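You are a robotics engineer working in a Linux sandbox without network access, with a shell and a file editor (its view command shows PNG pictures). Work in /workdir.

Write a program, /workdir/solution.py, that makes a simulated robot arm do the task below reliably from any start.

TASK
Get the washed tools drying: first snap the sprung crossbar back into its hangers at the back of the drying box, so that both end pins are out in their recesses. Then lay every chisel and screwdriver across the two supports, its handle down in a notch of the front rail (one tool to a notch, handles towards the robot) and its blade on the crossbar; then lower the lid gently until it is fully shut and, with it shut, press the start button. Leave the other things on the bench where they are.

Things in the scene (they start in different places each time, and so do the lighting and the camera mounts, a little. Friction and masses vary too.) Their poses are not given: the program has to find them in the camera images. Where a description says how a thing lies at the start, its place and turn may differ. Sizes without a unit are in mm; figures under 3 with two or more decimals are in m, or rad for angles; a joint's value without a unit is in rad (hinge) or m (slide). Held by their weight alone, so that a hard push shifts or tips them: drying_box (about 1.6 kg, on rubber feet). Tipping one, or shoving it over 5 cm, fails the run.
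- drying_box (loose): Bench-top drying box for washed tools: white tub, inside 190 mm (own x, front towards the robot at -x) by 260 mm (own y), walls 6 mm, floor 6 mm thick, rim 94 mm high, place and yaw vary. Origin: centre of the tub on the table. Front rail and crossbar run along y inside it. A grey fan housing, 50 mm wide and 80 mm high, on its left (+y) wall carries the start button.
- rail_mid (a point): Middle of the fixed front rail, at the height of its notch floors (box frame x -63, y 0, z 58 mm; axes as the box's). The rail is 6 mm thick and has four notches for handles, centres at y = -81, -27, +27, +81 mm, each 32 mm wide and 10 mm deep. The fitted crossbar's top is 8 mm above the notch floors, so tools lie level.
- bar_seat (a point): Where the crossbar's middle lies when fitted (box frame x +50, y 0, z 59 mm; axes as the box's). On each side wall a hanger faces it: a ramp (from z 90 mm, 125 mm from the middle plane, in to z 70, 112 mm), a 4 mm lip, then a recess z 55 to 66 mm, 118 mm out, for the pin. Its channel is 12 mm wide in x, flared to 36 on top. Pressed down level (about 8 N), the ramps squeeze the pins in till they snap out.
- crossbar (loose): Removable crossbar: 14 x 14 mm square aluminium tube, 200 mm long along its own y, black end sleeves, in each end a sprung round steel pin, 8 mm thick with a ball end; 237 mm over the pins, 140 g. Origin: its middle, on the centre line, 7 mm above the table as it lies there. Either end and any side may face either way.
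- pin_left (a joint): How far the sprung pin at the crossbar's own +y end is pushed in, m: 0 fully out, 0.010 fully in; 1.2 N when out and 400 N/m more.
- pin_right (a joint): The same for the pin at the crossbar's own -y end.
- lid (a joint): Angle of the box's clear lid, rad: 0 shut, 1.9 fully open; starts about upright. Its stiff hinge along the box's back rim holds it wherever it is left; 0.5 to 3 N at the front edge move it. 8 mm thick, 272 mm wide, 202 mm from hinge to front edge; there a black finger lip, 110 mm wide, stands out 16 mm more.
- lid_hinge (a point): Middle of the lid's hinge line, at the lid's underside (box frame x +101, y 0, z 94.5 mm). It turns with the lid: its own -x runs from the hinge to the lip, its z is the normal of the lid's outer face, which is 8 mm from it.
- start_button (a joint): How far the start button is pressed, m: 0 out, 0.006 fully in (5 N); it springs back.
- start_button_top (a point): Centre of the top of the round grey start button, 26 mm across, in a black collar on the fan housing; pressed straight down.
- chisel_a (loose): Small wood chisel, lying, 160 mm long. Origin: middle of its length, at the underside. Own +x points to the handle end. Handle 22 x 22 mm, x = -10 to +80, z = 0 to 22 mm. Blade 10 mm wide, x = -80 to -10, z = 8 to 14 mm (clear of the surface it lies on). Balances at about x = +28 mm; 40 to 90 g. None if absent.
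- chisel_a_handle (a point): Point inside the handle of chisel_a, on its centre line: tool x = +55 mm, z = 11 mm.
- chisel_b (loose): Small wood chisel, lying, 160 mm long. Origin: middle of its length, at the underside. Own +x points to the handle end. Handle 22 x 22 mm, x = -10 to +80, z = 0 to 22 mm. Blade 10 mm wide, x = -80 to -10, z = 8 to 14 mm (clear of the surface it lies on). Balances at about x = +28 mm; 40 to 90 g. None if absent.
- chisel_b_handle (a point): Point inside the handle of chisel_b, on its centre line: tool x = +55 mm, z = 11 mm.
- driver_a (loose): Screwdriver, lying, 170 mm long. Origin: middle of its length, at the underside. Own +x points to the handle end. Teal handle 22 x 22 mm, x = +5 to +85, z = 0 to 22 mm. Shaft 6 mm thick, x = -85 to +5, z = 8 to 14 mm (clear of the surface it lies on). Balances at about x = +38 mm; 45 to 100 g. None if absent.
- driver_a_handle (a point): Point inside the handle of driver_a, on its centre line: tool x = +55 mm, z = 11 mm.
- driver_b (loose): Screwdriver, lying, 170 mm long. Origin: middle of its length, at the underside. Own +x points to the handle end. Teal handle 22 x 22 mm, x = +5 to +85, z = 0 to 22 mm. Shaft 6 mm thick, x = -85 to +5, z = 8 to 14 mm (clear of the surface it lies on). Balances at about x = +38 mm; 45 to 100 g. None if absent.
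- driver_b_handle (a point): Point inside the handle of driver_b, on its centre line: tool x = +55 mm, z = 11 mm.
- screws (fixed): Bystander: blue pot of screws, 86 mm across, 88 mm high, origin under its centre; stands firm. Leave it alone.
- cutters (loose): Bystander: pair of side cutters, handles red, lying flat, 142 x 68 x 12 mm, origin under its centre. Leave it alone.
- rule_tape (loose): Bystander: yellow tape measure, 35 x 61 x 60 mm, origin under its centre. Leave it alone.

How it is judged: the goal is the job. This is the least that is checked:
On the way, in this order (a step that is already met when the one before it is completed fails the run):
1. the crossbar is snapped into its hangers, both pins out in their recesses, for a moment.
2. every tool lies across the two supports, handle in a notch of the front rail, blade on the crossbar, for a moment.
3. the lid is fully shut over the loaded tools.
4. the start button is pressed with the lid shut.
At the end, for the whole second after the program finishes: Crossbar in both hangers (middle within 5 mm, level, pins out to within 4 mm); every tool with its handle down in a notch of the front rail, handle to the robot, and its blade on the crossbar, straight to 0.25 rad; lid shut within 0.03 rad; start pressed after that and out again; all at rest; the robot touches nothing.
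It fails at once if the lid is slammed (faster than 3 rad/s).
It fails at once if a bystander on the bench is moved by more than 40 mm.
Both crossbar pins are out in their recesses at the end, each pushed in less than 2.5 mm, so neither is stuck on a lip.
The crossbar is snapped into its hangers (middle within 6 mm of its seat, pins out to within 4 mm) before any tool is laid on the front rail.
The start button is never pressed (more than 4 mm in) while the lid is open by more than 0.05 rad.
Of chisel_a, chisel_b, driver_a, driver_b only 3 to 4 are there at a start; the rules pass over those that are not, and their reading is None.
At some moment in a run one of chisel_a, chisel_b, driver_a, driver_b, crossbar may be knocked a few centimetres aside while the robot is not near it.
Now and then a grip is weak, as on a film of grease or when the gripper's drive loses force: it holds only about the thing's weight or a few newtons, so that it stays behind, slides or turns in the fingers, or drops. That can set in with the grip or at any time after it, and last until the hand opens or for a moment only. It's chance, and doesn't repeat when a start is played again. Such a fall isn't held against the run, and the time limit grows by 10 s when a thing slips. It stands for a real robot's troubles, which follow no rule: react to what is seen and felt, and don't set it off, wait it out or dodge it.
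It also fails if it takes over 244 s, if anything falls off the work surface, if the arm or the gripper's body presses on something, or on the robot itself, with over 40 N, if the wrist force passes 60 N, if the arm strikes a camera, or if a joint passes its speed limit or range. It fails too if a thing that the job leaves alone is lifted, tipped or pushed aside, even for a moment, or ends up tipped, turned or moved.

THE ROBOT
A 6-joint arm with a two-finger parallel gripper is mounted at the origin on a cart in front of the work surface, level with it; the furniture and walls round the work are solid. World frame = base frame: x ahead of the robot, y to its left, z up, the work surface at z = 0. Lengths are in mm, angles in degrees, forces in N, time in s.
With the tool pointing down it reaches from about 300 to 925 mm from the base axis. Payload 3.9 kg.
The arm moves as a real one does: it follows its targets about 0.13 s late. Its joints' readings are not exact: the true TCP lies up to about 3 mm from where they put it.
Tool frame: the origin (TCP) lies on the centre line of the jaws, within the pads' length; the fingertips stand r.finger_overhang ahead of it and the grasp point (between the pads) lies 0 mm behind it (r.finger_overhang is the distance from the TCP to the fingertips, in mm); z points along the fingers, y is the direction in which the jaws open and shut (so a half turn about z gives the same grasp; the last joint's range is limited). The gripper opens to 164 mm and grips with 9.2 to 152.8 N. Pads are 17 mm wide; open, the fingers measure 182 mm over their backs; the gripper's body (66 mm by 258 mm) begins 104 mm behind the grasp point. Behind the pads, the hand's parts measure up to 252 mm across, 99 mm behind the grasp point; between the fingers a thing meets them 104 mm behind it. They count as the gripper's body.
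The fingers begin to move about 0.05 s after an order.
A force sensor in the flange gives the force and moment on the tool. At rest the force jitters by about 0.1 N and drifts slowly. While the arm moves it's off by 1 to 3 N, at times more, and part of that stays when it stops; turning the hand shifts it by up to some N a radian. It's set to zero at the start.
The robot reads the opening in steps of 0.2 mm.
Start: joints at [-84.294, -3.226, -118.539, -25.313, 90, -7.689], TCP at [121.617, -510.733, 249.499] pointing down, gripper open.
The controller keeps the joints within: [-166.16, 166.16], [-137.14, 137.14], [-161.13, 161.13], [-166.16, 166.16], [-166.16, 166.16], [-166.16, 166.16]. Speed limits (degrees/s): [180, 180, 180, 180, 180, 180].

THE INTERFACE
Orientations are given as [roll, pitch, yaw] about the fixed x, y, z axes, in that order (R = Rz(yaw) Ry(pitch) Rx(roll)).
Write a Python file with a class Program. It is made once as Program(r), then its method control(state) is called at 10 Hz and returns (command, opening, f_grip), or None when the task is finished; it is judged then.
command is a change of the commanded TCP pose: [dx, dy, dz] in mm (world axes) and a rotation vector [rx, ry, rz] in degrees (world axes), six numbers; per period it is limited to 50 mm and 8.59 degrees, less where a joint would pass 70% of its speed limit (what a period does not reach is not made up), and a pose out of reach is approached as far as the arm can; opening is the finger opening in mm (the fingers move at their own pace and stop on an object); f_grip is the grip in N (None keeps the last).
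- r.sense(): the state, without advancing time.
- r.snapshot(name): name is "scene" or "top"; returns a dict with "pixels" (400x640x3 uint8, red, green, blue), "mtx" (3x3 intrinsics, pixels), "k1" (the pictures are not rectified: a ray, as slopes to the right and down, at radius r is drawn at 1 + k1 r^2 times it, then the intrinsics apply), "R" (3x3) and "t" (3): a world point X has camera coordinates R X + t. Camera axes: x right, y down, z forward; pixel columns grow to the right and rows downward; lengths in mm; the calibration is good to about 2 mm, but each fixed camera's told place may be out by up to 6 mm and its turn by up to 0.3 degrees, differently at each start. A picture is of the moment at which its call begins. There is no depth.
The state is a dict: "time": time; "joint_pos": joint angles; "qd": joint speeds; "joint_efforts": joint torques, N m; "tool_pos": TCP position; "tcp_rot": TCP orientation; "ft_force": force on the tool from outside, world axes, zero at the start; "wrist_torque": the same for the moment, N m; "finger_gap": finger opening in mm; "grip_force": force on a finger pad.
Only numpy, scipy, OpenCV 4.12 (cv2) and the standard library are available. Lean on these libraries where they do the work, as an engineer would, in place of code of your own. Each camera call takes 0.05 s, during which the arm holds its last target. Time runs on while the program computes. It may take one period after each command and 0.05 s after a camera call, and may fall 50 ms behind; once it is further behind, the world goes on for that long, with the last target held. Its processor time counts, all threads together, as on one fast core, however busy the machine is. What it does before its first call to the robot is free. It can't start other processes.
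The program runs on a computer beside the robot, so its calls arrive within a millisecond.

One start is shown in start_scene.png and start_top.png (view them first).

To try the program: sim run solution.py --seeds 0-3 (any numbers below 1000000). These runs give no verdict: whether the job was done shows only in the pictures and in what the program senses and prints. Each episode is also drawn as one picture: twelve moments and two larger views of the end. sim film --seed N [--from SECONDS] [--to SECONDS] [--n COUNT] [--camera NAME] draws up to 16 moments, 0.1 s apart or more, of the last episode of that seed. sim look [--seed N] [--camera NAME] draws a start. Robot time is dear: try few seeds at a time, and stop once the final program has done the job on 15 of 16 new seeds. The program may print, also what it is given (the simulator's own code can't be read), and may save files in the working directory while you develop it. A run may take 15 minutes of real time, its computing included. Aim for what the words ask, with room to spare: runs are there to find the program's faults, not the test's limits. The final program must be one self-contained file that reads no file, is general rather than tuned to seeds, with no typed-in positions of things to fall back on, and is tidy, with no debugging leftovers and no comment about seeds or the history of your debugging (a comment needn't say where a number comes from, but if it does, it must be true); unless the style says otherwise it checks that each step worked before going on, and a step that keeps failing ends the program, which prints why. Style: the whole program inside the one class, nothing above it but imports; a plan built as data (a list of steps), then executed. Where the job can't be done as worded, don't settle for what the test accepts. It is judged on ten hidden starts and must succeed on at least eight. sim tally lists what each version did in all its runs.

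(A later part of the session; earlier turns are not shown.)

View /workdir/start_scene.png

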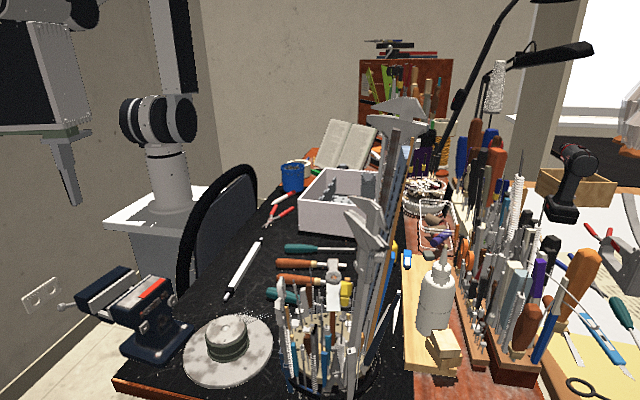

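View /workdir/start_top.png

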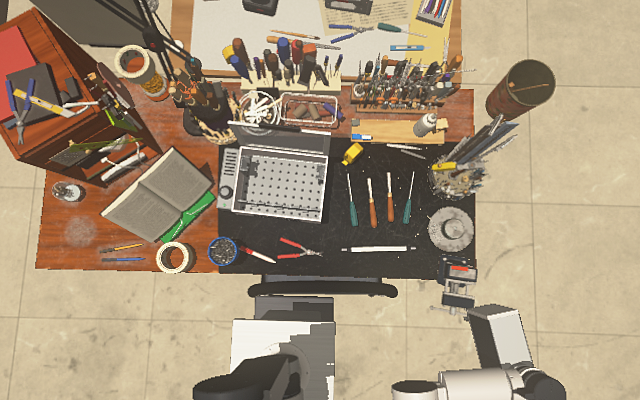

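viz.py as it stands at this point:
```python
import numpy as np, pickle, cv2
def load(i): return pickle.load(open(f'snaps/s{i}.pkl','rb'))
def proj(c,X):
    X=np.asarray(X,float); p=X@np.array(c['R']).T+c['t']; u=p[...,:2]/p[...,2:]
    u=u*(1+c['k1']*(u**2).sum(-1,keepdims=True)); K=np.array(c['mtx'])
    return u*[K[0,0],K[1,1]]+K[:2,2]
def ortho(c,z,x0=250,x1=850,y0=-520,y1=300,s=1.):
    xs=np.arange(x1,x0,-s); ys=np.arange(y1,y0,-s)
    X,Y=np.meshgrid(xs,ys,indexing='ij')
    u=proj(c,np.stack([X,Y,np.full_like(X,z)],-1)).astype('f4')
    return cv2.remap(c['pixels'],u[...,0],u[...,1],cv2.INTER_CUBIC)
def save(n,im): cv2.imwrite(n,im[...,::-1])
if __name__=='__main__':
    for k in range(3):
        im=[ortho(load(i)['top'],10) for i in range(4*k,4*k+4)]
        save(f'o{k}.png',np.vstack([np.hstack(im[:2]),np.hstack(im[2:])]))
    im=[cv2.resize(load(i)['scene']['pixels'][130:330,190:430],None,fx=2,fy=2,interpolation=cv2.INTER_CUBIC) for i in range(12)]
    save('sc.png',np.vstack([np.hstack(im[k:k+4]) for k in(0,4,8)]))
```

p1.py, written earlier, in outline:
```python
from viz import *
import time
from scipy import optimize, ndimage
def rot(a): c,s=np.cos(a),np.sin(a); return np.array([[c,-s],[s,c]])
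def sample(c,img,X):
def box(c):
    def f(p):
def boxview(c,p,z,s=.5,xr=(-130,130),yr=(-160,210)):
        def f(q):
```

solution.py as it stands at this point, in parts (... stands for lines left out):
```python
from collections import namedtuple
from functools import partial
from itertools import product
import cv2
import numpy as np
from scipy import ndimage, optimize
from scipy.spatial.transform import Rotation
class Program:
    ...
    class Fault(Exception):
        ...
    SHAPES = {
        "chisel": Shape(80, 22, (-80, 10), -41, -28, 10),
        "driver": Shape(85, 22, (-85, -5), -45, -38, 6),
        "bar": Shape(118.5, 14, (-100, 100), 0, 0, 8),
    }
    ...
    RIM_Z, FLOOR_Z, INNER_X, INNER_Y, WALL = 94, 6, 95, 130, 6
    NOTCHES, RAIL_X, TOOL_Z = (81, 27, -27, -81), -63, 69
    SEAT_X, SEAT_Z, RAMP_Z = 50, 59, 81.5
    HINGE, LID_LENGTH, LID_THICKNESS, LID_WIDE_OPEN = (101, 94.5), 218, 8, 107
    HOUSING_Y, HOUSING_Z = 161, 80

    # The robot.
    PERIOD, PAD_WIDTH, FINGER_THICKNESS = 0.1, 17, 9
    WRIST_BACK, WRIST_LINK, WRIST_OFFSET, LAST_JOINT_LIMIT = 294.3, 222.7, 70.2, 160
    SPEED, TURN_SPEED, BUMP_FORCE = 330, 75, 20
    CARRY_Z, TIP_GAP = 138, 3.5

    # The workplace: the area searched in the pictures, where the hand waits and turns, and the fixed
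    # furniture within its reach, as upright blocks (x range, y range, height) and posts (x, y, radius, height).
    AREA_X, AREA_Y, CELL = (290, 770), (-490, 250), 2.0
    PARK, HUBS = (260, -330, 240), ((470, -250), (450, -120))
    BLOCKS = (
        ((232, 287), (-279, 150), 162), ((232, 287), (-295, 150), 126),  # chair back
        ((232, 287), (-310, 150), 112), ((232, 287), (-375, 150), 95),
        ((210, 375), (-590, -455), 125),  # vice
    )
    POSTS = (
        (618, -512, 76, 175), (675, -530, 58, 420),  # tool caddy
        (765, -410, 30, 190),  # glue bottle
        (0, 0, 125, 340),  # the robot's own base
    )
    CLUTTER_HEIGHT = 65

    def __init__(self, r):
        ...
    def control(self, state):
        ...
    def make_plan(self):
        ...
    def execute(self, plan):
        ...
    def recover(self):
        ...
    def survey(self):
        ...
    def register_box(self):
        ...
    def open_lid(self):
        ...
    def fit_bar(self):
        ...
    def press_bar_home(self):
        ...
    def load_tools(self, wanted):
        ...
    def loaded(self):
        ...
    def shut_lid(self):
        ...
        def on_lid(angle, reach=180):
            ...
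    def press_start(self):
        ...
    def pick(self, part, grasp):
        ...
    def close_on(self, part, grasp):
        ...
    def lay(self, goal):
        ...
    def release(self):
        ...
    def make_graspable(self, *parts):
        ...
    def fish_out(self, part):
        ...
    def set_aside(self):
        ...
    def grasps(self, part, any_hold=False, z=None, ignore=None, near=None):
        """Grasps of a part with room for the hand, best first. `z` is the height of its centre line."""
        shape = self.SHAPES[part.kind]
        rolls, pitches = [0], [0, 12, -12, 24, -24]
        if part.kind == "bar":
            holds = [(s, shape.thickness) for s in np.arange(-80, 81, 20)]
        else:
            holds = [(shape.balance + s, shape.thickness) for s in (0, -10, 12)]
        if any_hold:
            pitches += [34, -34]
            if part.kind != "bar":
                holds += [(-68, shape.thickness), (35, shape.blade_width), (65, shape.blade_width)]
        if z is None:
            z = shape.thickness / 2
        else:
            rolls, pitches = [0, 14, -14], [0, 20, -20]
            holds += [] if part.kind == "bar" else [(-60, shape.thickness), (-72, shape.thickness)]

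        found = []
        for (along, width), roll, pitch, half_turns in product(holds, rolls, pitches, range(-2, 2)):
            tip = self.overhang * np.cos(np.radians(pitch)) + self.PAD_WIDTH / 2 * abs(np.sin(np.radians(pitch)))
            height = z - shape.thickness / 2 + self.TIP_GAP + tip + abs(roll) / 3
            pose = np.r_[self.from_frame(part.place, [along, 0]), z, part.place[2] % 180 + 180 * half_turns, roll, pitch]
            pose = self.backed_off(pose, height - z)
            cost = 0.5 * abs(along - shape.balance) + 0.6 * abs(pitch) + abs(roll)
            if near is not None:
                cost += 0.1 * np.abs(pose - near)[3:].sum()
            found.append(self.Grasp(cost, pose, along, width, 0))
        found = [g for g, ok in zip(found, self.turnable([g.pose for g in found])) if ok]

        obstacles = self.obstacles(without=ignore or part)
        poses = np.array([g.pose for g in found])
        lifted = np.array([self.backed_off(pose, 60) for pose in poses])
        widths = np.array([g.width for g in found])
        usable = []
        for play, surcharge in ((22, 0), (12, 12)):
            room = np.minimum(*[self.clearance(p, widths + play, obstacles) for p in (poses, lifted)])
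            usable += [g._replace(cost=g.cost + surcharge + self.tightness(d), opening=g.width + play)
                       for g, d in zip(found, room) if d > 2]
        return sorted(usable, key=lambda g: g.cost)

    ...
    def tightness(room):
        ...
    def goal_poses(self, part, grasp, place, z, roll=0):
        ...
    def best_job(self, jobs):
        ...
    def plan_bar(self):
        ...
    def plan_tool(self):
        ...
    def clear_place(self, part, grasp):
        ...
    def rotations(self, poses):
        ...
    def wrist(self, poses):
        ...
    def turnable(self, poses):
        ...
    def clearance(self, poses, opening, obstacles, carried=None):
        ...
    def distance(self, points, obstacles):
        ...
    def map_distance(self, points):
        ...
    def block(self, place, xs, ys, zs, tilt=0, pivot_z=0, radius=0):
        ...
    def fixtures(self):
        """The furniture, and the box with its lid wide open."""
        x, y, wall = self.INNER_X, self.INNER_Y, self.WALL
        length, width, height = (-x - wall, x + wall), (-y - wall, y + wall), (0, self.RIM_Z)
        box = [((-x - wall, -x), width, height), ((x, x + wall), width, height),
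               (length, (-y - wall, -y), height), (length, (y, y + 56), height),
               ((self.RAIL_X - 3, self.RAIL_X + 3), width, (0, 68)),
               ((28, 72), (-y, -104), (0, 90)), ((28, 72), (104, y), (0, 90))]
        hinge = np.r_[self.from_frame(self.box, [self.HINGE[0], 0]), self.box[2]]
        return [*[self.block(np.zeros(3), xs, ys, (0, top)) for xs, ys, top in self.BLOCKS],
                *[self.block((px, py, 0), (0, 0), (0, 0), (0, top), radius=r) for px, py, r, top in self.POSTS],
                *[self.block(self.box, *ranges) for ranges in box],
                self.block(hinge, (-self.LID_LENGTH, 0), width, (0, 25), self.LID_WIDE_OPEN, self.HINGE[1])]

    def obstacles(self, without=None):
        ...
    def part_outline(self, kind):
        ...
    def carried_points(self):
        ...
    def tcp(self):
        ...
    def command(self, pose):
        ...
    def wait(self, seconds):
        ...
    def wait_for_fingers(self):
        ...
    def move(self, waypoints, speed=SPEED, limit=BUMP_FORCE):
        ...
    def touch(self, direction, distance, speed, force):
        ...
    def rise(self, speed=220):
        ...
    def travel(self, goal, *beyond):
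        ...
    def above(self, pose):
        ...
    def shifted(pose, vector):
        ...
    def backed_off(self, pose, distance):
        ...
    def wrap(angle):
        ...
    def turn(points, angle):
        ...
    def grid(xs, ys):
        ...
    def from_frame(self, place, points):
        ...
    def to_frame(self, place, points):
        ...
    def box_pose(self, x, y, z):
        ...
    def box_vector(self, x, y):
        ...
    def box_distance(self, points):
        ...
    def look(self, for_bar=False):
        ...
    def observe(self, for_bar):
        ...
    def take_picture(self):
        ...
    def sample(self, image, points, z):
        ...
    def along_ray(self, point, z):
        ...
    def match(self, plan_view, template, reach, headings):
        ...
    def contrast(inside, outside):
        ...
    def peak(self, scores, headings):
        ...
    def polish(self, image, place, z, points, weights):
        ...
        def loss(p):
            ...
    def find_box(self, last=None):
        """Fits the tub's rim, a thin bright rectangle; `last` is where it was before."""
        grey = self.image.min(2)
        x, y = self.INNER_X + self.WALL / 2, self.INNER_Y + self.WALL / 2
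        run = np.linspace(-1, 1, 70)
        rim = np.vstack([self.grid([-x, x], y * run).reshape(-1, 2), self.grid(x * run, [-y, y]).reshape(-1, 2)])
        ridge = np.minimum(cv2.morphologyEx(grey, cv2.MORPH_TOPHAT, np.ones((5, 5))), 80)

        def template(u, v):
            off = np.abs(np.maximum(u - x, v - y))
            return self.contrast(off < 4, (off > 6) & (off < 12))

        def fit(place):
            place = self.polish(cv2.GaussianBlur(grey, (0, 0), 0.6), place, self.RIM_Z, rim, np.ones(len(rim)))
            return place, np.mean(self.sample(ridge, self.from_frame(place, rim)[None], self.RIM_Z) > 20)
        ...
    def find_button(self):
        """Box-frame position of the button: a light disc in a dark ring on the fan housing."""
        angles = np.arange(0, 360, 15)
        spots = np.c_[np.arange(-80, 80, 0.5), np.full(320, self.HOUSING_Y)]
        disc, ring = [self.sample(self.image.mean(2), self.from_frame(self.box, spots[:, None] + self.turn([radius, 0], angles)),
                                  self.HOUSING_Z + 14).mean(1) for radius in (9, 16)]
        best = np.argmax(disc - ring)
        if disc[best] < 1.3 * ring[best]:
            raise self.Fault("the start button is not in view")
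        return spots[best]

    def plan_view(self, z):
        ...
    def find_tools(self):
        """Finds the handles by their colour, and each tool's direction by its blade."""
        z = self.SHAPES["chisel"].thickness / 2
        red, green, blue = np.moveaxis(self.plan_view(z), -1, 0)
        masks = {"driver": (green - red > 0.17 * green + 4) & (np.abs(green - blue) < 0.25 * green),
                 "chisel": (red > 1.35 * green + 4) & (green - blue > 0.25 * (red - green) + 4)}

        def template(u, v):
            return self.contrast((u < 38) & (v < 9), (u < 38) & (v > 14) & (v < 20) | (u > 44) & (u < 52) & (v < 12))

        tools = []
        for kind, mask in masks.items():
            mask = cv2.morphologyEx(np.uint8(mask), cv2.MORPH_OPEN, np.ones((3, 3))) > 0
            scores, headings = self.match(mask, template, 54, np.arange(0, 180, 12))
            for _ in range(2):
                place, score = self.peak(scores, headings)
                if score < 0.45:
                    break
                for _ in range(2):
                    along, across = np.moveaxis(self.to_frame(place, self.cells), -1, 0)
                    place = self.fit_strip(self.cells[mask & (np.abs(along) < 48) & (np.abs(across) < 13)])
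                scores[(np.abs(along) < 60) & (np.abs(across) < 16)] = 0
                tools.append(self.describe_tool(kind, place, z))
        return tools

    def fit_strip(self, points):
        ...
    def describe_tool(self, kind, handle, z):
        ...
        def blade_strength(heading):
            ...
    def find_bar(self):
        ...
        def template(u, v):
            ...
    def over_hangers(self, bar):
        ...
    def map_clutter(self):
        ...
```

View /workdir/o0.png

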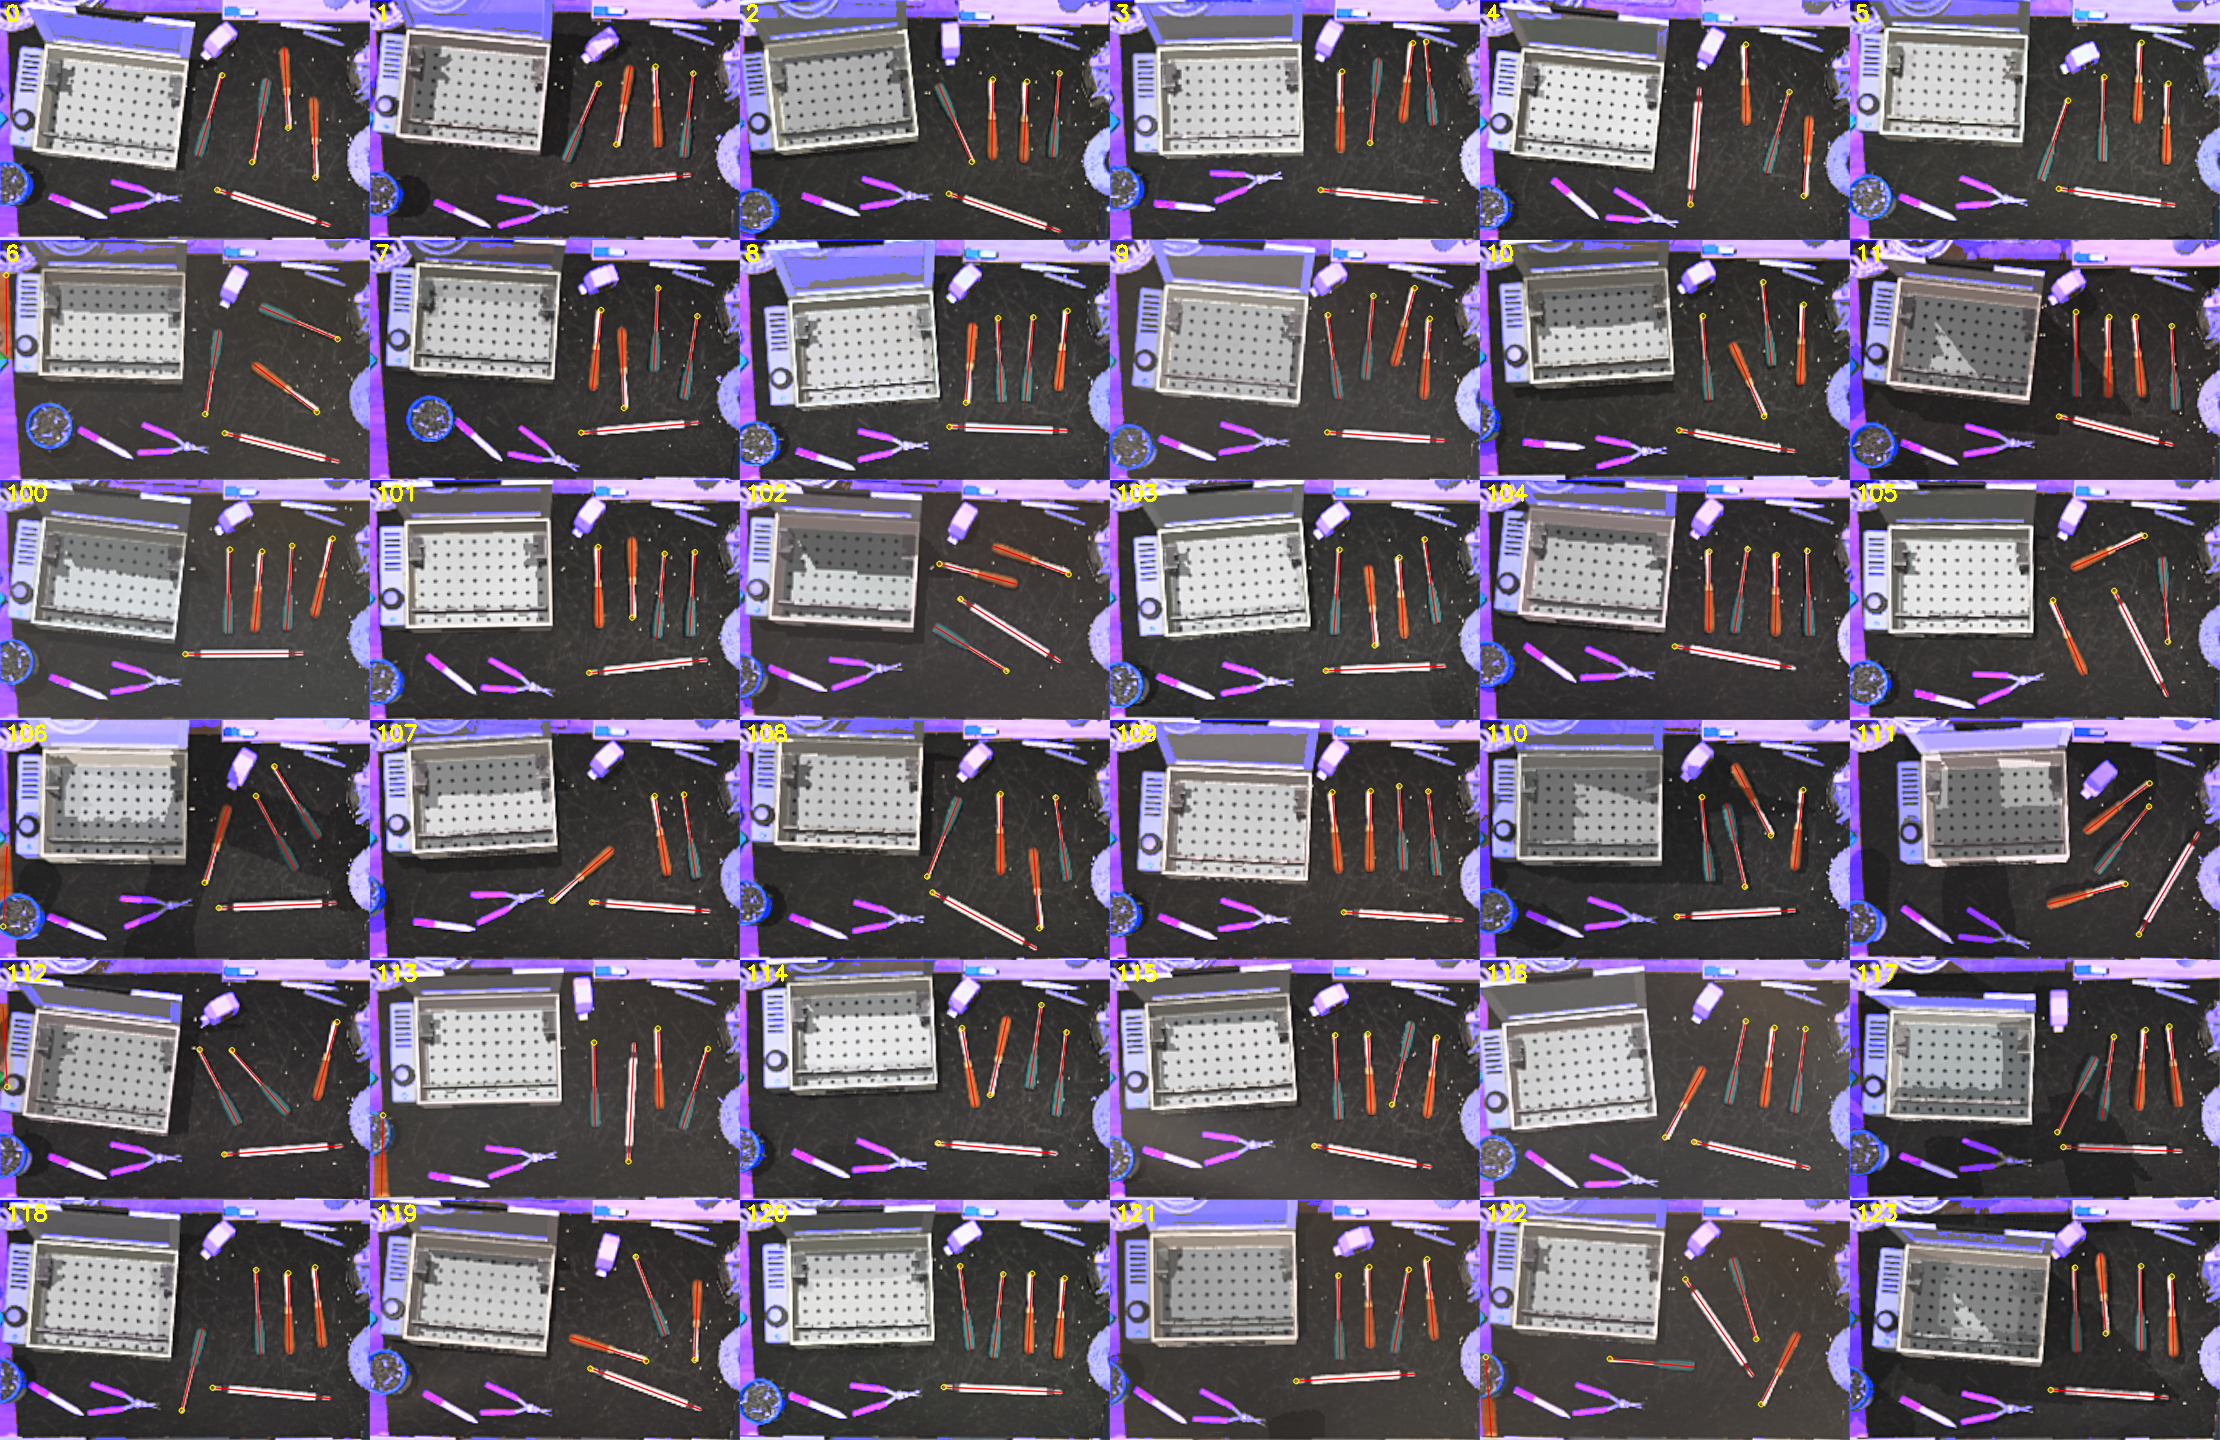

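```bash
cd /workdir; python3 - <<'E'
s=open('solution.py').read()
a=s.index("    # The workplace:"); b=s.index("    POSTS = (")
s=s[:a]+'''    # The workplace: the area searched in the pictures, where the hand waits and turns, and the fixed
    # furniture within its reach, as blocks (arguments of `block`) and posts (x, y, radius, height).
    AREA_X, AREA_Y, CELL = (290, 770), (-490, 250), 2.0
    PARK, HUBS = (260, -330, 240), ((470, -250), (450, -120))
    BLOCKS = (
        ((0, 0, 0), (232, 287), (-243, 150), (0, 162)),  # chair back
        ((0, -243, -90), (0, 200), (232, 287), (-200, 0), 45, 162),  # its sloping shoulder
        ((0, 0, 0), (210, 375), (-590, -460), (0, 125)),  # vice
    )
'''+s[b:]
s=s.replace("[*[self.block(np.zeros(3), xs, ys, (0, top)) for xs, ys, top in self.BLOCKS],","[*[self.block(*arguments) for arguments in self.BLOCKS],")
s=s.replace("222.7, 70.2, 160","222.7, 70.2, 162")
s=s.replace('''self.HOUSING_Z + 14).mean(1) for radius in (9, 16)]
''','''self.HOUSING_Z + 14) for radius in (8, 16)]
        disc, ring = np.sort(disc)[:, :8].mean(1), np.sort(ring)[:, -12:].mean(1)
''')
s=s.replace("mask = cv2.morphologyEx(np.uint8(mask), cv2.MORPH_OPEN, np.ones((3, 3))) > 0","mask = cv2.morphologyEx(np.uint8(mask & in_play), cv2.MORPH_OPEN, np.ones((3, 3))) > 0")
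s=s.replace('''        def template(u, v):
            return self.contrast((u < 38)''','''        in_play = self.to_frame(self.box, self.cells)[..., 1] < self.HOUSING_Y

        def template(u, v):
            return self.contrast((u < 38)''')
s=s.replace("            pitches += [34, -34]\n","            pitches += [34, -34, 42, -42]\n")
open('solution.py','w').write(s)
E
OMP_NUM_THREADS=1 python3 off.py | cut -c1-150 | awk '{print}' | grep -E "RELOC 0|None|BAR-|s-?[68]0|btn[^-]"; cat > mkdev.sh <<'E'
#!/bin/bash
# solution + logging
cat solution.py > dev.py
cat >> dev.py <<'X'

import pickle, os, time
Base = Program
class Program(Base):
    def __init__(s, r):
        s.log=[]; s.pics=[]; super().__init__(r)
    def control(s, st):
        s.log.append(dict(st, q=s.pose.copy(), op=s.opening))
        c = super().control(st)
        if c is None:
            os.makedirs('logs',exist_ok=True); n='logs/%d.pkl'%(time.time()*1000%1e8); print(n)
            pickle.dump((s.log,s.pics,s.r.snapshot('top'),s.r.snapshot('scene')),open(n,'wb'))
        return c
    def observe(s, fb):
        super().observe(fb)
        s.pics.append((s.state['time'],s.camera,s.camera_shift.copy(),s.box.copy(),s.r.snapshot('scene')))
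        f=lambda t: '%s%s%s'%(t.kind[0],'' if t.flat else '*' if t.notch else '!',np.r_[s.to_frame(s.box,t.place[:2]),s.wrap(t.place[2]-s.box[2])].round().astype(int).tolist())
        print('  %.0f look'%s.state['time'],s.box.round(1),*[f(t) for t in s.tools+([s.bar] if fb and s.bar else [])])
    def touch(s,d,dist,v,f):
        r = yield from super().touch(d,dist,v,f)
        if r is not None and (v!=18 or s.pose[2]>90): print('  %.0f touch v%g'%(s.state['time'],v), np.r_[s.to_frame(s.box,r[:2]),r[2]-11].round(1))
        return r
    def close_on(s,p,g):
        r = yield from super().close_on(p,g)
        print('  %.0f grip'%s.state['time'],p.kind,g.along,g.pose[2:].round(),'gap %.1f'%s.state['finger_gap'])
        return r
X
E
chmod +x mkdev.sh; ./mkdev.sh; sim run dev.py --seeds 1
```

```text
2 btn-44.0 n4 BAR s-60 p12 r25 c64 | (0,0,c0,y6) (0,0,c0,y6) (0,0,c0,y6) (0,0,c0,y6) [0.2 0.4 0.  0.1]
seed 1: ran (129.65 s, 2.1 s of it while the program computed)
  peaks (forces smoothed over 0.04 s; joint_speed as a share of its limit): {'wrist_N': 39.56, 'joint_speed': 0.68}
  printed:
      6 touch v10 [ -69.5 -128.    82.5]
      9 touch v10 [-82.  -84.2  82.7]
      11 touch v5 [-97.9 -81.5  95.9]
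      17 look [578.1  32.3   6. ] d[-72, -214, -162] d[-78, -416, -11] c[-84, -353, -9] c[-73, -289, -7] b[-261, -294, 65]
      21 grip bar -40 [  17. -109.    0.   24.] gap 12.6
      36 touch v5 [51.4 -0.2 65.8]
      39 look [578.1  32.2   5.9] d[-72, -214, -162] d[-101, -366, -11] c[-72, -288, -7] c[-86, -337, -18]
      43 grip driver -38 [  14. -156.    0.    0.] gap 21.0
      54 look [578.1  32.3   6. ] d[-101, -367, -12] d*[0, 80, 0] c[-73, -289, -7] c[-86, -338, -18]
      57 grip chisel -16 [14. -1.  0.  0.] gap 21.3
      66 look [578.1  32.3   6. ] d[-101, -367, -11] d*[0, 80, -1] c[-86, -338, -18] c*[1, 28, 3]
      71 grip driver -68 [  17. -185.    0.   34.] gap 20.6
      79 look [578.1  32.3   6. ] d[-74, -246, 7] d*[0, 80, -1] c[-86, -337, -17] c*[1, 28, 2]
      85 grip driver -38 [14. 13.  0.  0.] gap 21.0
      93 look [578.1  32.3   6. ] d*[0, -26, 1] d*[1, 80, 0] c[-86, -337, -18] c*[1, 28, 2]
      96 grip chisel -28 [ 14. -12.   0.   0.] gap 21.5
      104 look [578.1  32.3   6. ] d*[-1, -26, 1] d*[0, 81, 1] c*[1, 28, 2] c*[1, -81, 0]
      113 touch v5 [-69.9  -0.6 102.5]
      116 touch v6 [-44.4 160.6 102. ]
      118 touch v5 [-44.2 160.6  96.1]
    118 s, press start: bumped into something at [518. 188. 108.]
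      121 touch v6 [-44.4 160.5 102. ]
      122 touch v5 [-44.3 160.6  96.1]
    123 s, press start: bumped into something at [518. 188. 108.]
      126 touch v6 [-44.4 160.6 101.9]
      127 touch v5 [-44.2 160.6  96.1]
    128 s, press start: bumped into something at [518. 188. 108.]
    Stopping: could not press start in 3 tries.
    logs/24665367.pkl
seed 1 drawn, picture: /workdir/pics/film_16_1.png
1 run
Traceback (most recent call last):
  File "/workdir/off.py", line 21, in <module>
    p.take_picture(); p.box=p.find_box(); bt=p.find_button(); t1=time.process_time(); p.observe(True); t2=time.process_time()
                                             ~~~~~~~~~~~~~^^
  File "/workdir/solution.py", line 787, in find_button
    raise self.Fault("the start button is not in view")
solution.Program.Fault: the start button is not in view
```

View /workdir/pics/film_16_1.png

```bash
cd /workdir; cat > pl.py <<'E'
import sys,pickle,numpy as np
from viz import *
L,P,T,S=pickle.load(open(sys.argv[1],'rb'))
t=np.array([l['time'] for l in L]); F=np.array([l['ft_force'] for l in L])
n=np.linalg.norm(F,axis=1); print('peaks',[(round(t[i],1),int(n[i])) for i in range(1,len(t)-1) if n[i]>12 and n[i]>=n[i-1] and n[i]>n[i+1]])
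np.set_printoptions(precision=1,suppress=True,linewidth=200)
for r in sys.argv[2:]:
    a,b=map(float,r.split('-'))
    for l in L:
        if a<=l['time']<=b: print('%.1f'%l['time'],l['q'],l['tool_pos'],l['ft_force'],'%.1f %.0f'%(l['finger_gap'],l['grip_force']))
    print()
from p1 import boxview
ims=[]
for tt,c,sh,b,sc in P:
    o=boxview(c,np.r_[b[:2]-sh,np.radians(b[2])],69,.8,(-130,130),(-170,200)).copy(); cv2.putText(o,'%.0f'%tt,(5,20),0,.7,(255,255,0),2); ims.append(o)
o=boxview(T,np.r_[b[:2]-sh,np.radians(b[2])],69,.8,(-130,130),(-170,200)); ims.append(o)
while len(ims)%4: ims.append(0*o)
save('z.png',np.vstack([np.hstack(ims[k:k+4]) for k in range(0,len(ims),4)]))
E
python3 pl.py logs/24665367.pkl 25-27.5 31.5-36.5 115.3-118.5; wc -l solution.py
```

View /workdir/z.png

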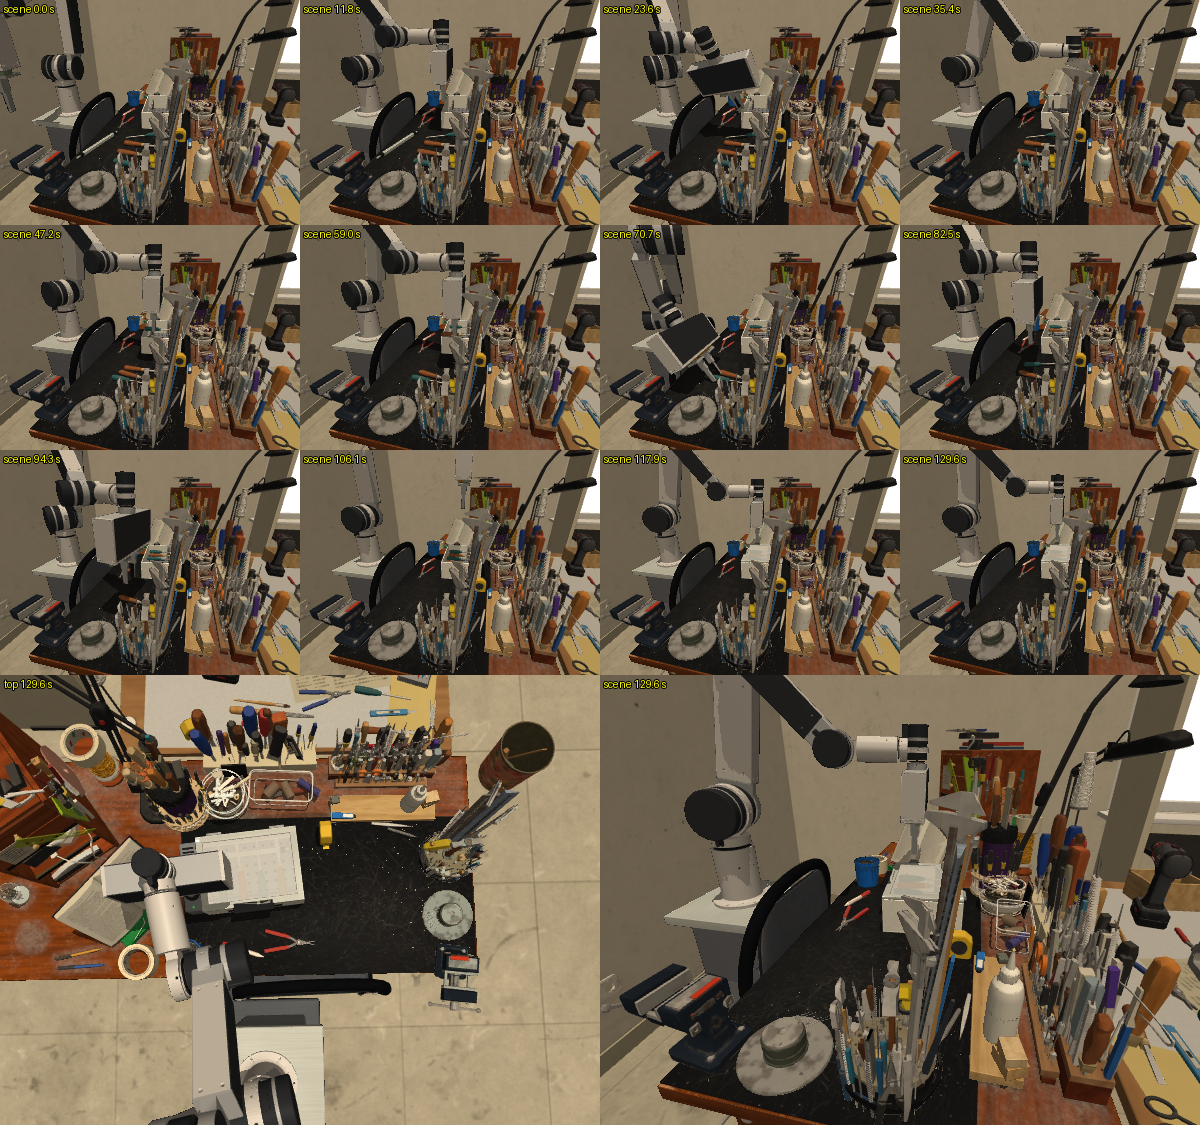

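```text
peaks [(np.float64(6.2), 13), (np.float64(11.1), 18), (np.float64(35.8), 17), (np.float64(72.5), 12), (np.float64(113.0), 38), (np.float64(117.6), 21), (np.float64(122.4), 22), (np.float64(127.2), 22)]
25.1 [627.7  -2.8 110.9 -84.   25.   24. ] [628.   -3.3 115.1] [-1.3 -1.8 -2.3] 12.6 90
25.1 [627.7  -2.8 109.2 -84.   25.   24. ] [627.9  -3.2 113.8] [-1.  -1.6 -2.2] 12.6 90
25.2 [627.7  -2.8 107.5 -84.   25.   24. ] [627.8  -3.1 112.1] [-1.1 -1.2 -2.3] 12.6 90
25.4 [627.7  -2.8 105.8 -84.   25.   24. ] [627.8  -3.2 110.3] [-1.2 -1.6 -2.7] 12.6 90
25.4 [627.7  -2.8 104.1 -84.   25.   24. ] [627.8  -3.2 108.7] [-1.1 -1.7 -2.6] 12.6 90
25.6 [627.7  -2.8 102.4 -84.   25.   24. ] [627.8  -3.1 106.9] [-1.1 -1.8 -3.4] 12.6 90
25.6 [627.7  -2.8 100.7 -84.   25.   24. ] [627.8  -3.2 105.3] [-1.1 -1.5 -2.8] 12.6 90
25.8 [627.7  -2.8  99.  -84.   25.   24. ] [627.8  -3.1 103.6] [-0.8 -1.4 -2.7] 12.6 90
25.9 [627.7  -2.8  97.3 -84.   25.   24. ] [627.8  -3.2 101.9] [-0.7 -1.1 -2.7] 12.6 90
25.9 [627.7  -2.8  95.6 -84.   25.   24. ] [627.8  -3.2 100.2] [-0.8 -1.1 -2.2] 12.6 90
26.1 [627.7  -2.8  94.  -84.   25.   24. ] [627.8  -3.1  98.5] [-0.6 -1.9 -2.5] 12.6 90
26.1 [627.7  -2.8  92.3 -84.   25.   24. ] [627.8  -3.2  96.8] [-1.6 -1.6 -3. ] 12.6 90
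26.2 [627.7  -2.8  90.6 -84.   25.   24. ] [627.8  -3.1  95.1] [-0.8 -1.1 -2.6] 12.6 90
26.4 [627.7  -2.8  90.6 -84.   25.   24. ] [627.9  -3.   93.8] [-1.  -0.9 -1.2] 12.6 90
26.4 [627.7  -2.8  90.6 -84.   25.   24. ] [627.9  -3.   93.4] [-1.4 -1.  -0.7] 12.6 90
26.6 [627.7  -2.8  90.6 -84.   25.   24. ] [627.9  -3.   93.3] [-1.3 -2.2 -1.5] 16.1 0
26.6 [627.7  -2.8  90.6 -84.   25.   24. ] [627.9  -3.   93.2] [-1.2 -1.9 -1.1] 26.3 0
26.8 [627.7  -2.8  90.6 -84.   25.   24. ] [627.8  -2.9  93.2] [-1.3 -1.9 -1.5] 28.2 0
26.9 [627.7  -2.8  90.6 -84.   25.   24. ] [627.9  -2.9  93.2] [-1.1 -1.7 -1.1] 28.6 0
26.9 [625.6  -3.   95.1 -84.   25.   24. ] [627.4  -2.9  93.4] [-1.  -1.7 -2.2] 28.6 0
27.1 [621.4  -3.4 104.2 -84.   25.   24. ] [625.4  -2.7  96.9] [-0.9 -1.1 -2.3] 28.6 0
27.1 [617.2  -3.9 113.2 -84.   25.   24. ] [622.1  -3.3 104.6] [-1.  -2.1 -2.4] 28.6 0
27.2 [615.1  -4.1 117.8 -84.   25.   24. ] [618.6  -4.  113. ] [-1.5 -1.5 -1. ] 28.6 0
27.4 [615.1  -4.1 122.8 -84.   25.   24. ] [616.2  -4.3 119.1] [-1.8 -1.5 -1.2] 28.6 0
27.4 [615.1  -4.1 127.9 -84.   25.   24. ] [615.1  -4.3 123.9] [-1.  -1.5 -2.6] 28.6 0

31.6 [627.8  37.5 108.    6.    0.    0. ] [627.8  37.1 112.3] [1.5 7.1 0.6] 149.9 0
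31.6 [627.8  37.5 106.5   6.    0.    0. ] [627.8  37.1 110.8] [1.2 7.6 0.7] 149.9 0
31.8 [627.8  37.5 105.    6.    0.    0. ] [627.8  37.  109.3] [1.4 7.2 0.2] 149.9 0
31.9 [627.8  37.5 103.5   6.    0.    0. ] [627.8  37.1 107.8] [1.2 7.7 0.7] 149.9 0
31.9 [627.8  37.5 102.    6.    0.    0. ] [627.8  37.1 106.3] [1.5 7.8 0.3] 149.9 0
32.0 [627.8  37.5 100.5   6.    0.    0. ] [627.9  37.  104.8] [1.7 7.5 0.5] 149.9 0
32.1 [627.8  37.5  99.    6.    0.    0. ] [627.8  37.1 103.3] [1.4 7.3 0.8] 149.9 0
32.2 [627.8  37.5  97.5   6.    0.    0. ] [628.1  37.  102.1] [1.7 7.4 1.7] 149.9 1
32.4 [627.8  37.5  96.    6.    0.    0. ] [628.   37.  100.5] [1.9 8.  2.5] 149.9 1
32.5 [627.8  37.5  94.5   6.    0.    0. ] [628.1  37.   99.1] [2.4 8.1 2.4] 149.9 1
32.5 [627.8  37.5  93.    6.    0.    0. ] [628.   37.   97.5] [1.2 7.7 3.5] 149.9 2
32.6 [627.8  37.5  91.5   6.    0.    0. ] [628.   37.   96.1] [1.5 7.5 4.4] 149.9 2
32.8 [627.8  37.5  90.    6.    0.    0. ] [628.1  37.   94.6] [1.  7.4 5.8] 149.9 2
32.9 [627.8  37.5  88.5   6.    0.    0. ] [628.2  37.   93.2] [1.8 7.7 6.7] 149.9 3
33.0 [627.8  37.5  87.    6.    0.    0. ] [628.6  37.   92.2] [2.9 8.1 7.9] 149.9 3
33.0 [627.8  37.5  85.5   6.    0.    0. ] [628.9  37.   90.9] [5.1 8.1 6.6] 149.9 3
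33.1 [627.8  37.5  84.    6.    0.    0. ] [627.8  37.1  88.3] [1.  7.9 0.2] 149.9 0
33.2 [627.8  37.5  84.    6.    0.    0. ] [627.1  37.1  86.2] [1.6 7.3 0.5] 149.9 0
33.4 [627.8  37.5  84.    6.    0.    0. ] [627.4  37.1  86.1] [1.6 7.4 0.4] 149.9 0
33.5 [627.8  37.5  84.    6.    0.    0. ] [627.5  37.1  86.1] [1.9 7.3 0.5] 149.9 0
33.5 [627.8  37.5  84.    6.    0.    0. ] [627.5  37.1  86.2] [1.7 7.6 0.6] 149.9 0
33.6 [627.8  37.5  84.    6.    0.    0. ] [627.6  37.1  86.2] [1.3 7.4 0.6] 149.9 0
33.8 [627.8  37.5  83.5   6.    0.    0. ] [627.6  37.1  86.3] [1.4 7.4 0.4] 149.9 0
33.9 [627.8  37.5  83.    6.    0.    0. ] [627.8  37.1  86.1] [1.8 7.2 0.3] 149.9 0
34.0 [627.8  37.5  82.5   6.    0.    0. ] [628.   37.1  85.8] [1.3 7.1 0.4] 149.9 0
34.0 [627.8  37.5  82.    6.    0.    0. ] [628.   37.1  85.3] [1.6 7.  0.3] 149.9 0
34.1 [627.8  37.5  81.5   6.    0.    0. ] [627.9  37.1  84.7] [1.7 7.4 0.1] 149.9 0
34.2 [627.8  37.5  81.    6.    0.    0. ] [627.9  37.1  84.1] [1.6 7.2 0.6] 149.9 0
34.4 [627.8  37.5  80.5   6.    0.    0. ] [627.9  37.1  83.6] [1.9 6.8 0.5] 149.9 0
34.5 [627.8  37.5  80.    6.    0.    0. ] [627.9  37.1  83.1] [1.5 7.3 0.7] 149.9 0
34.5 [627.8  37.5  79.5   6.    0.    0. ] [627.8  37.1  82.6] [1.4 7.3 0.7] 149.9 0
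34.6 [627.8  37.5  79.    6.    0.    0. ] [627.8  37.1  82.1] [1.6 7.1 1.2] 149.9 0
34.8 [627.8  37.5  78.5   6.    0.    0. ] [627.8  37.2  81.6] [1.4 7.2 0.4] 149.9 0
34.9 [627.8  37.5  78.    6.    0.    0. ] [627.9  37.1  81.1] [1.8 7.2 0.5] 149.9 0
35.0 [627.8  37.5  77.5   6.    0.    0. ] [627.9  37.2  80.7] [2.  6.9 1.2] 149.9 0
35.0 [627.8  37.5  77.    6.    0.    0. ] [628.1  37.2  80.3] [2.1 7.1 2.1] 149.9 1
35.1 [627.8  37.5  76.5   6.    0.    0. ] [628.2  37.2  80. ] [3.  7.4 3.2] 149.9 1
35.2 [627.8  37.5  76.    6.    0.    0. ] [628.3  37.3  79.5] [3.4 7.5 3.8] 149.9 2
35.4 [627.8  37.5  75.5   6.    0.    0. ] [628.5  37.3  79.3] [4.2 7.5 5.3] 149.9 2
35.5 [627.8  37.5  75.    6.    0.    0. ] [628.8  37.3  79. ] [4.2 7.6 7.4] 149.9 3
35.5 [627.8  37.5  74.5   6.    0.    0. ] [629.   37.4  78.8] [ 2.5  7.3 10.7] 149.9 5
35.6 [627.8  37.5  74.    6.    0.    0. ] [629.2  37.4  78.6] [-0.2  6.8 15.3] 149.9 7
35.8 [627.8  37.5  77.3   6.    0.    0. ] [629.3  37.4  78.7] [ 0.   7.1 15.5] 149.9 8
35.9 [627.8  37.5  82.3   6.    0.    0. ] [628.1  37.4  79.4] [5.8 8.  3.6] 149.9 2
36.0 [627.8  37.5  92.4   6.    0.    0. ] [625.8  37.5  82.1] [ 0.8  7.3 -1.4] 149.9 0
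36.0 [627.8  37.5 107.6   6.    0.    0. ] [626.3  37.4  91.8] [ 1.7  7.4 -1.5] 149.9 0
36.1 [627.8  37.5 122.8   6.    0.    0. ] [626.9  37.3 105.7] [ 1.2  7.5 -1.1] 149.9 0
36.2 [627.8  37.5 132.9   6.    0.    0. ] [627.3  37.3 120.2] [1.2 7.4 0.4] 149.9 0
36.4 [627.8  37.5 138.    6.    0.    0. ] [627.5  37.3 131.2] [2.2 7.2 0.8] 149.9 0
36.5 [622.4  32.1 139.5   5.9   0.    0. ] [626.8  36.5 137.9] [ 0.5  8.1 -0.6] 149.9 0

115.3 [517.  187.8 118.6   6.    0.    0. ] [517.2 187.3 119. ] [1.9 7.5 0.5] 0.4 0
115.5 [517.  187.8 118.    6.    0.    0. ] [517.2 187.4 118.4] [2.  7.6 0.8] 0.4 0
115.5 [517.  187.8 117.4   6.    0.    0. ] [517.2 187.3 117.8] [1.7 7.2 0.6] 0.4 0
115.7 [517.  187.8 116.8   6.    0.    0. ] [517.2 187.4 117.2] [2.  7.6 0.6] 0.4 0
115.8 [517.  187.8 116.2   6.    0.    0. ] [517.2 187.3 116.6] [1.9 7.4 0.4] 0.4 0
115.8 [517.  187.8 115.6   6.    0.    0. ] [517.2 187.3 116. ] [1.9 7.3 0.4] 0.4 0
116.0 [517.  187.8 115.    6.    0.    0. ] [517.1 187.4 115.4] [1.7 7.4 0.7] 0.4 0
116.0 [517.  187.8 114.4   6.    0.    0. ] [517.2 187.4 114.9] [0.6 7.5 2.2] 0.4 1
116.2 [517.  187.8 113.5   6.    0.    0. ] [517.2 187.4 114.2] [0.5 7.6 2.6] 0.4 1
116.2 [517.  187.8 113.5   6.    0.    0. ] [517.2 187.4 113.6] [0.7 7.7 2.8] 0.4 1
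116.3 [517.  187.8 113.5   6.    0.    0. ] [517.2 187.4 113.3] [0.6 7.5 2.9] 0.4 1
116.5 [517.  187.8 113.5   6.    0.    0. ] [517.2 187.3 113.2] [0.6 7.5 2.9] 0.4 1
116.5 [517.  187.8 113.    6.    0.    0. ] [517.2 187.3 113.1] [0.7 7.6 3. ] 0.4 1
116.7 [517.  187.8 112.5   6.    0.    0. ] [517.3 187.4 112.8] [0.7 7.9 3. ] 0.4 1
116.8 [517.  187.8 112.    6.    0.    0. ] [517.2 187.4 112.3] [0.7 7.4 3.5] 0.4 1
116.8 [517.  187.8 111.5   6.    0.    0. ] [517.2 187.4 111.8] [0.5 7.9 4.2] 0.4 2
117.0 [517.  187.8 111.    6.    0.    0. ] [517.2 187.4 111.3] [0.6 7.7 4.1] 0.4 2
117.0 [517.  187.8 110.5   6.    0.    0. ] [517.2 187.4 110.8] [0.5 8.  4.4] 0.4 2
117.2 [517.  187.8 110.    6.    0.    0. ] [517.2 187.3 110.3] [0.3 7.8 4.5] 0.4 2
117.2 [517.  187.8 109.5   6.    0.    0. ] [517.2 187.4 109.8] [0.4 8.  4.7] 0.4 2
117.3 [517.  187.8 109.    6.    0.    0. ] [517.3 187.4 109.3] [0.3 7.9 5. ] 0.4 2
117.5 [517.  187.8 108.5   6.    0.    0. ] [517.4 187.4 109. ] [-3.4  7.1 10.1] 0.4 5
117.5 [517.  187.8 107.6   6.    0.    0. ] [517.5 187.5 108.7] [-9.   5.5 19.2] 0.4 9
117.7 [517.  187.8 114.6   6.    0.    0. ] [517.3 187.4 108.9] [-2.8  6.4 13.2] 0.4 7
117.8 [517.  187.8 128.5   6.    0.    0. ] [516.7 187.3 113.3] [4.6 7.8 1. ] 0.4 1
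117.8 [517.9 187.5 109.8   6.    0.    0. ] [516.8 187.3 119.6] [3.1 7.6 3.2] 0.4 0
118.0 [517.9 187.5 109.8   6.    0.    0. ] [518.  187.6 114.1] [2.8 8.1 0.6] 0.4 1
118.0 [517.9 187.5 109.8   6.    0.    0. ] [518.1 187.6 110.6] [1.3 8.  4.1] 0.4 2
118.2 [517.9 187.5 109.8   6.    0.    0. ] [518.1 187.6 109.9] [0.4 7.6 4.7] 0.4 2
118.2 [517.9 187.5 113.3   6.    0.    0. ] [518.  187.6 109.9] [2.8 9.1 4.2] 0.4 2
118.3 [517.9 187.5 120.4   6.    0.    0. ] [517.6 187.4 112.3] [4.5 8.8 2.3] 0.4 1
118.5 [517.9 187.5 127.4   6.    0.    0. ] [516.8 187.  117.4] [ 1.7  7.4 -0.7] 0.4 0

894 solution.py
```

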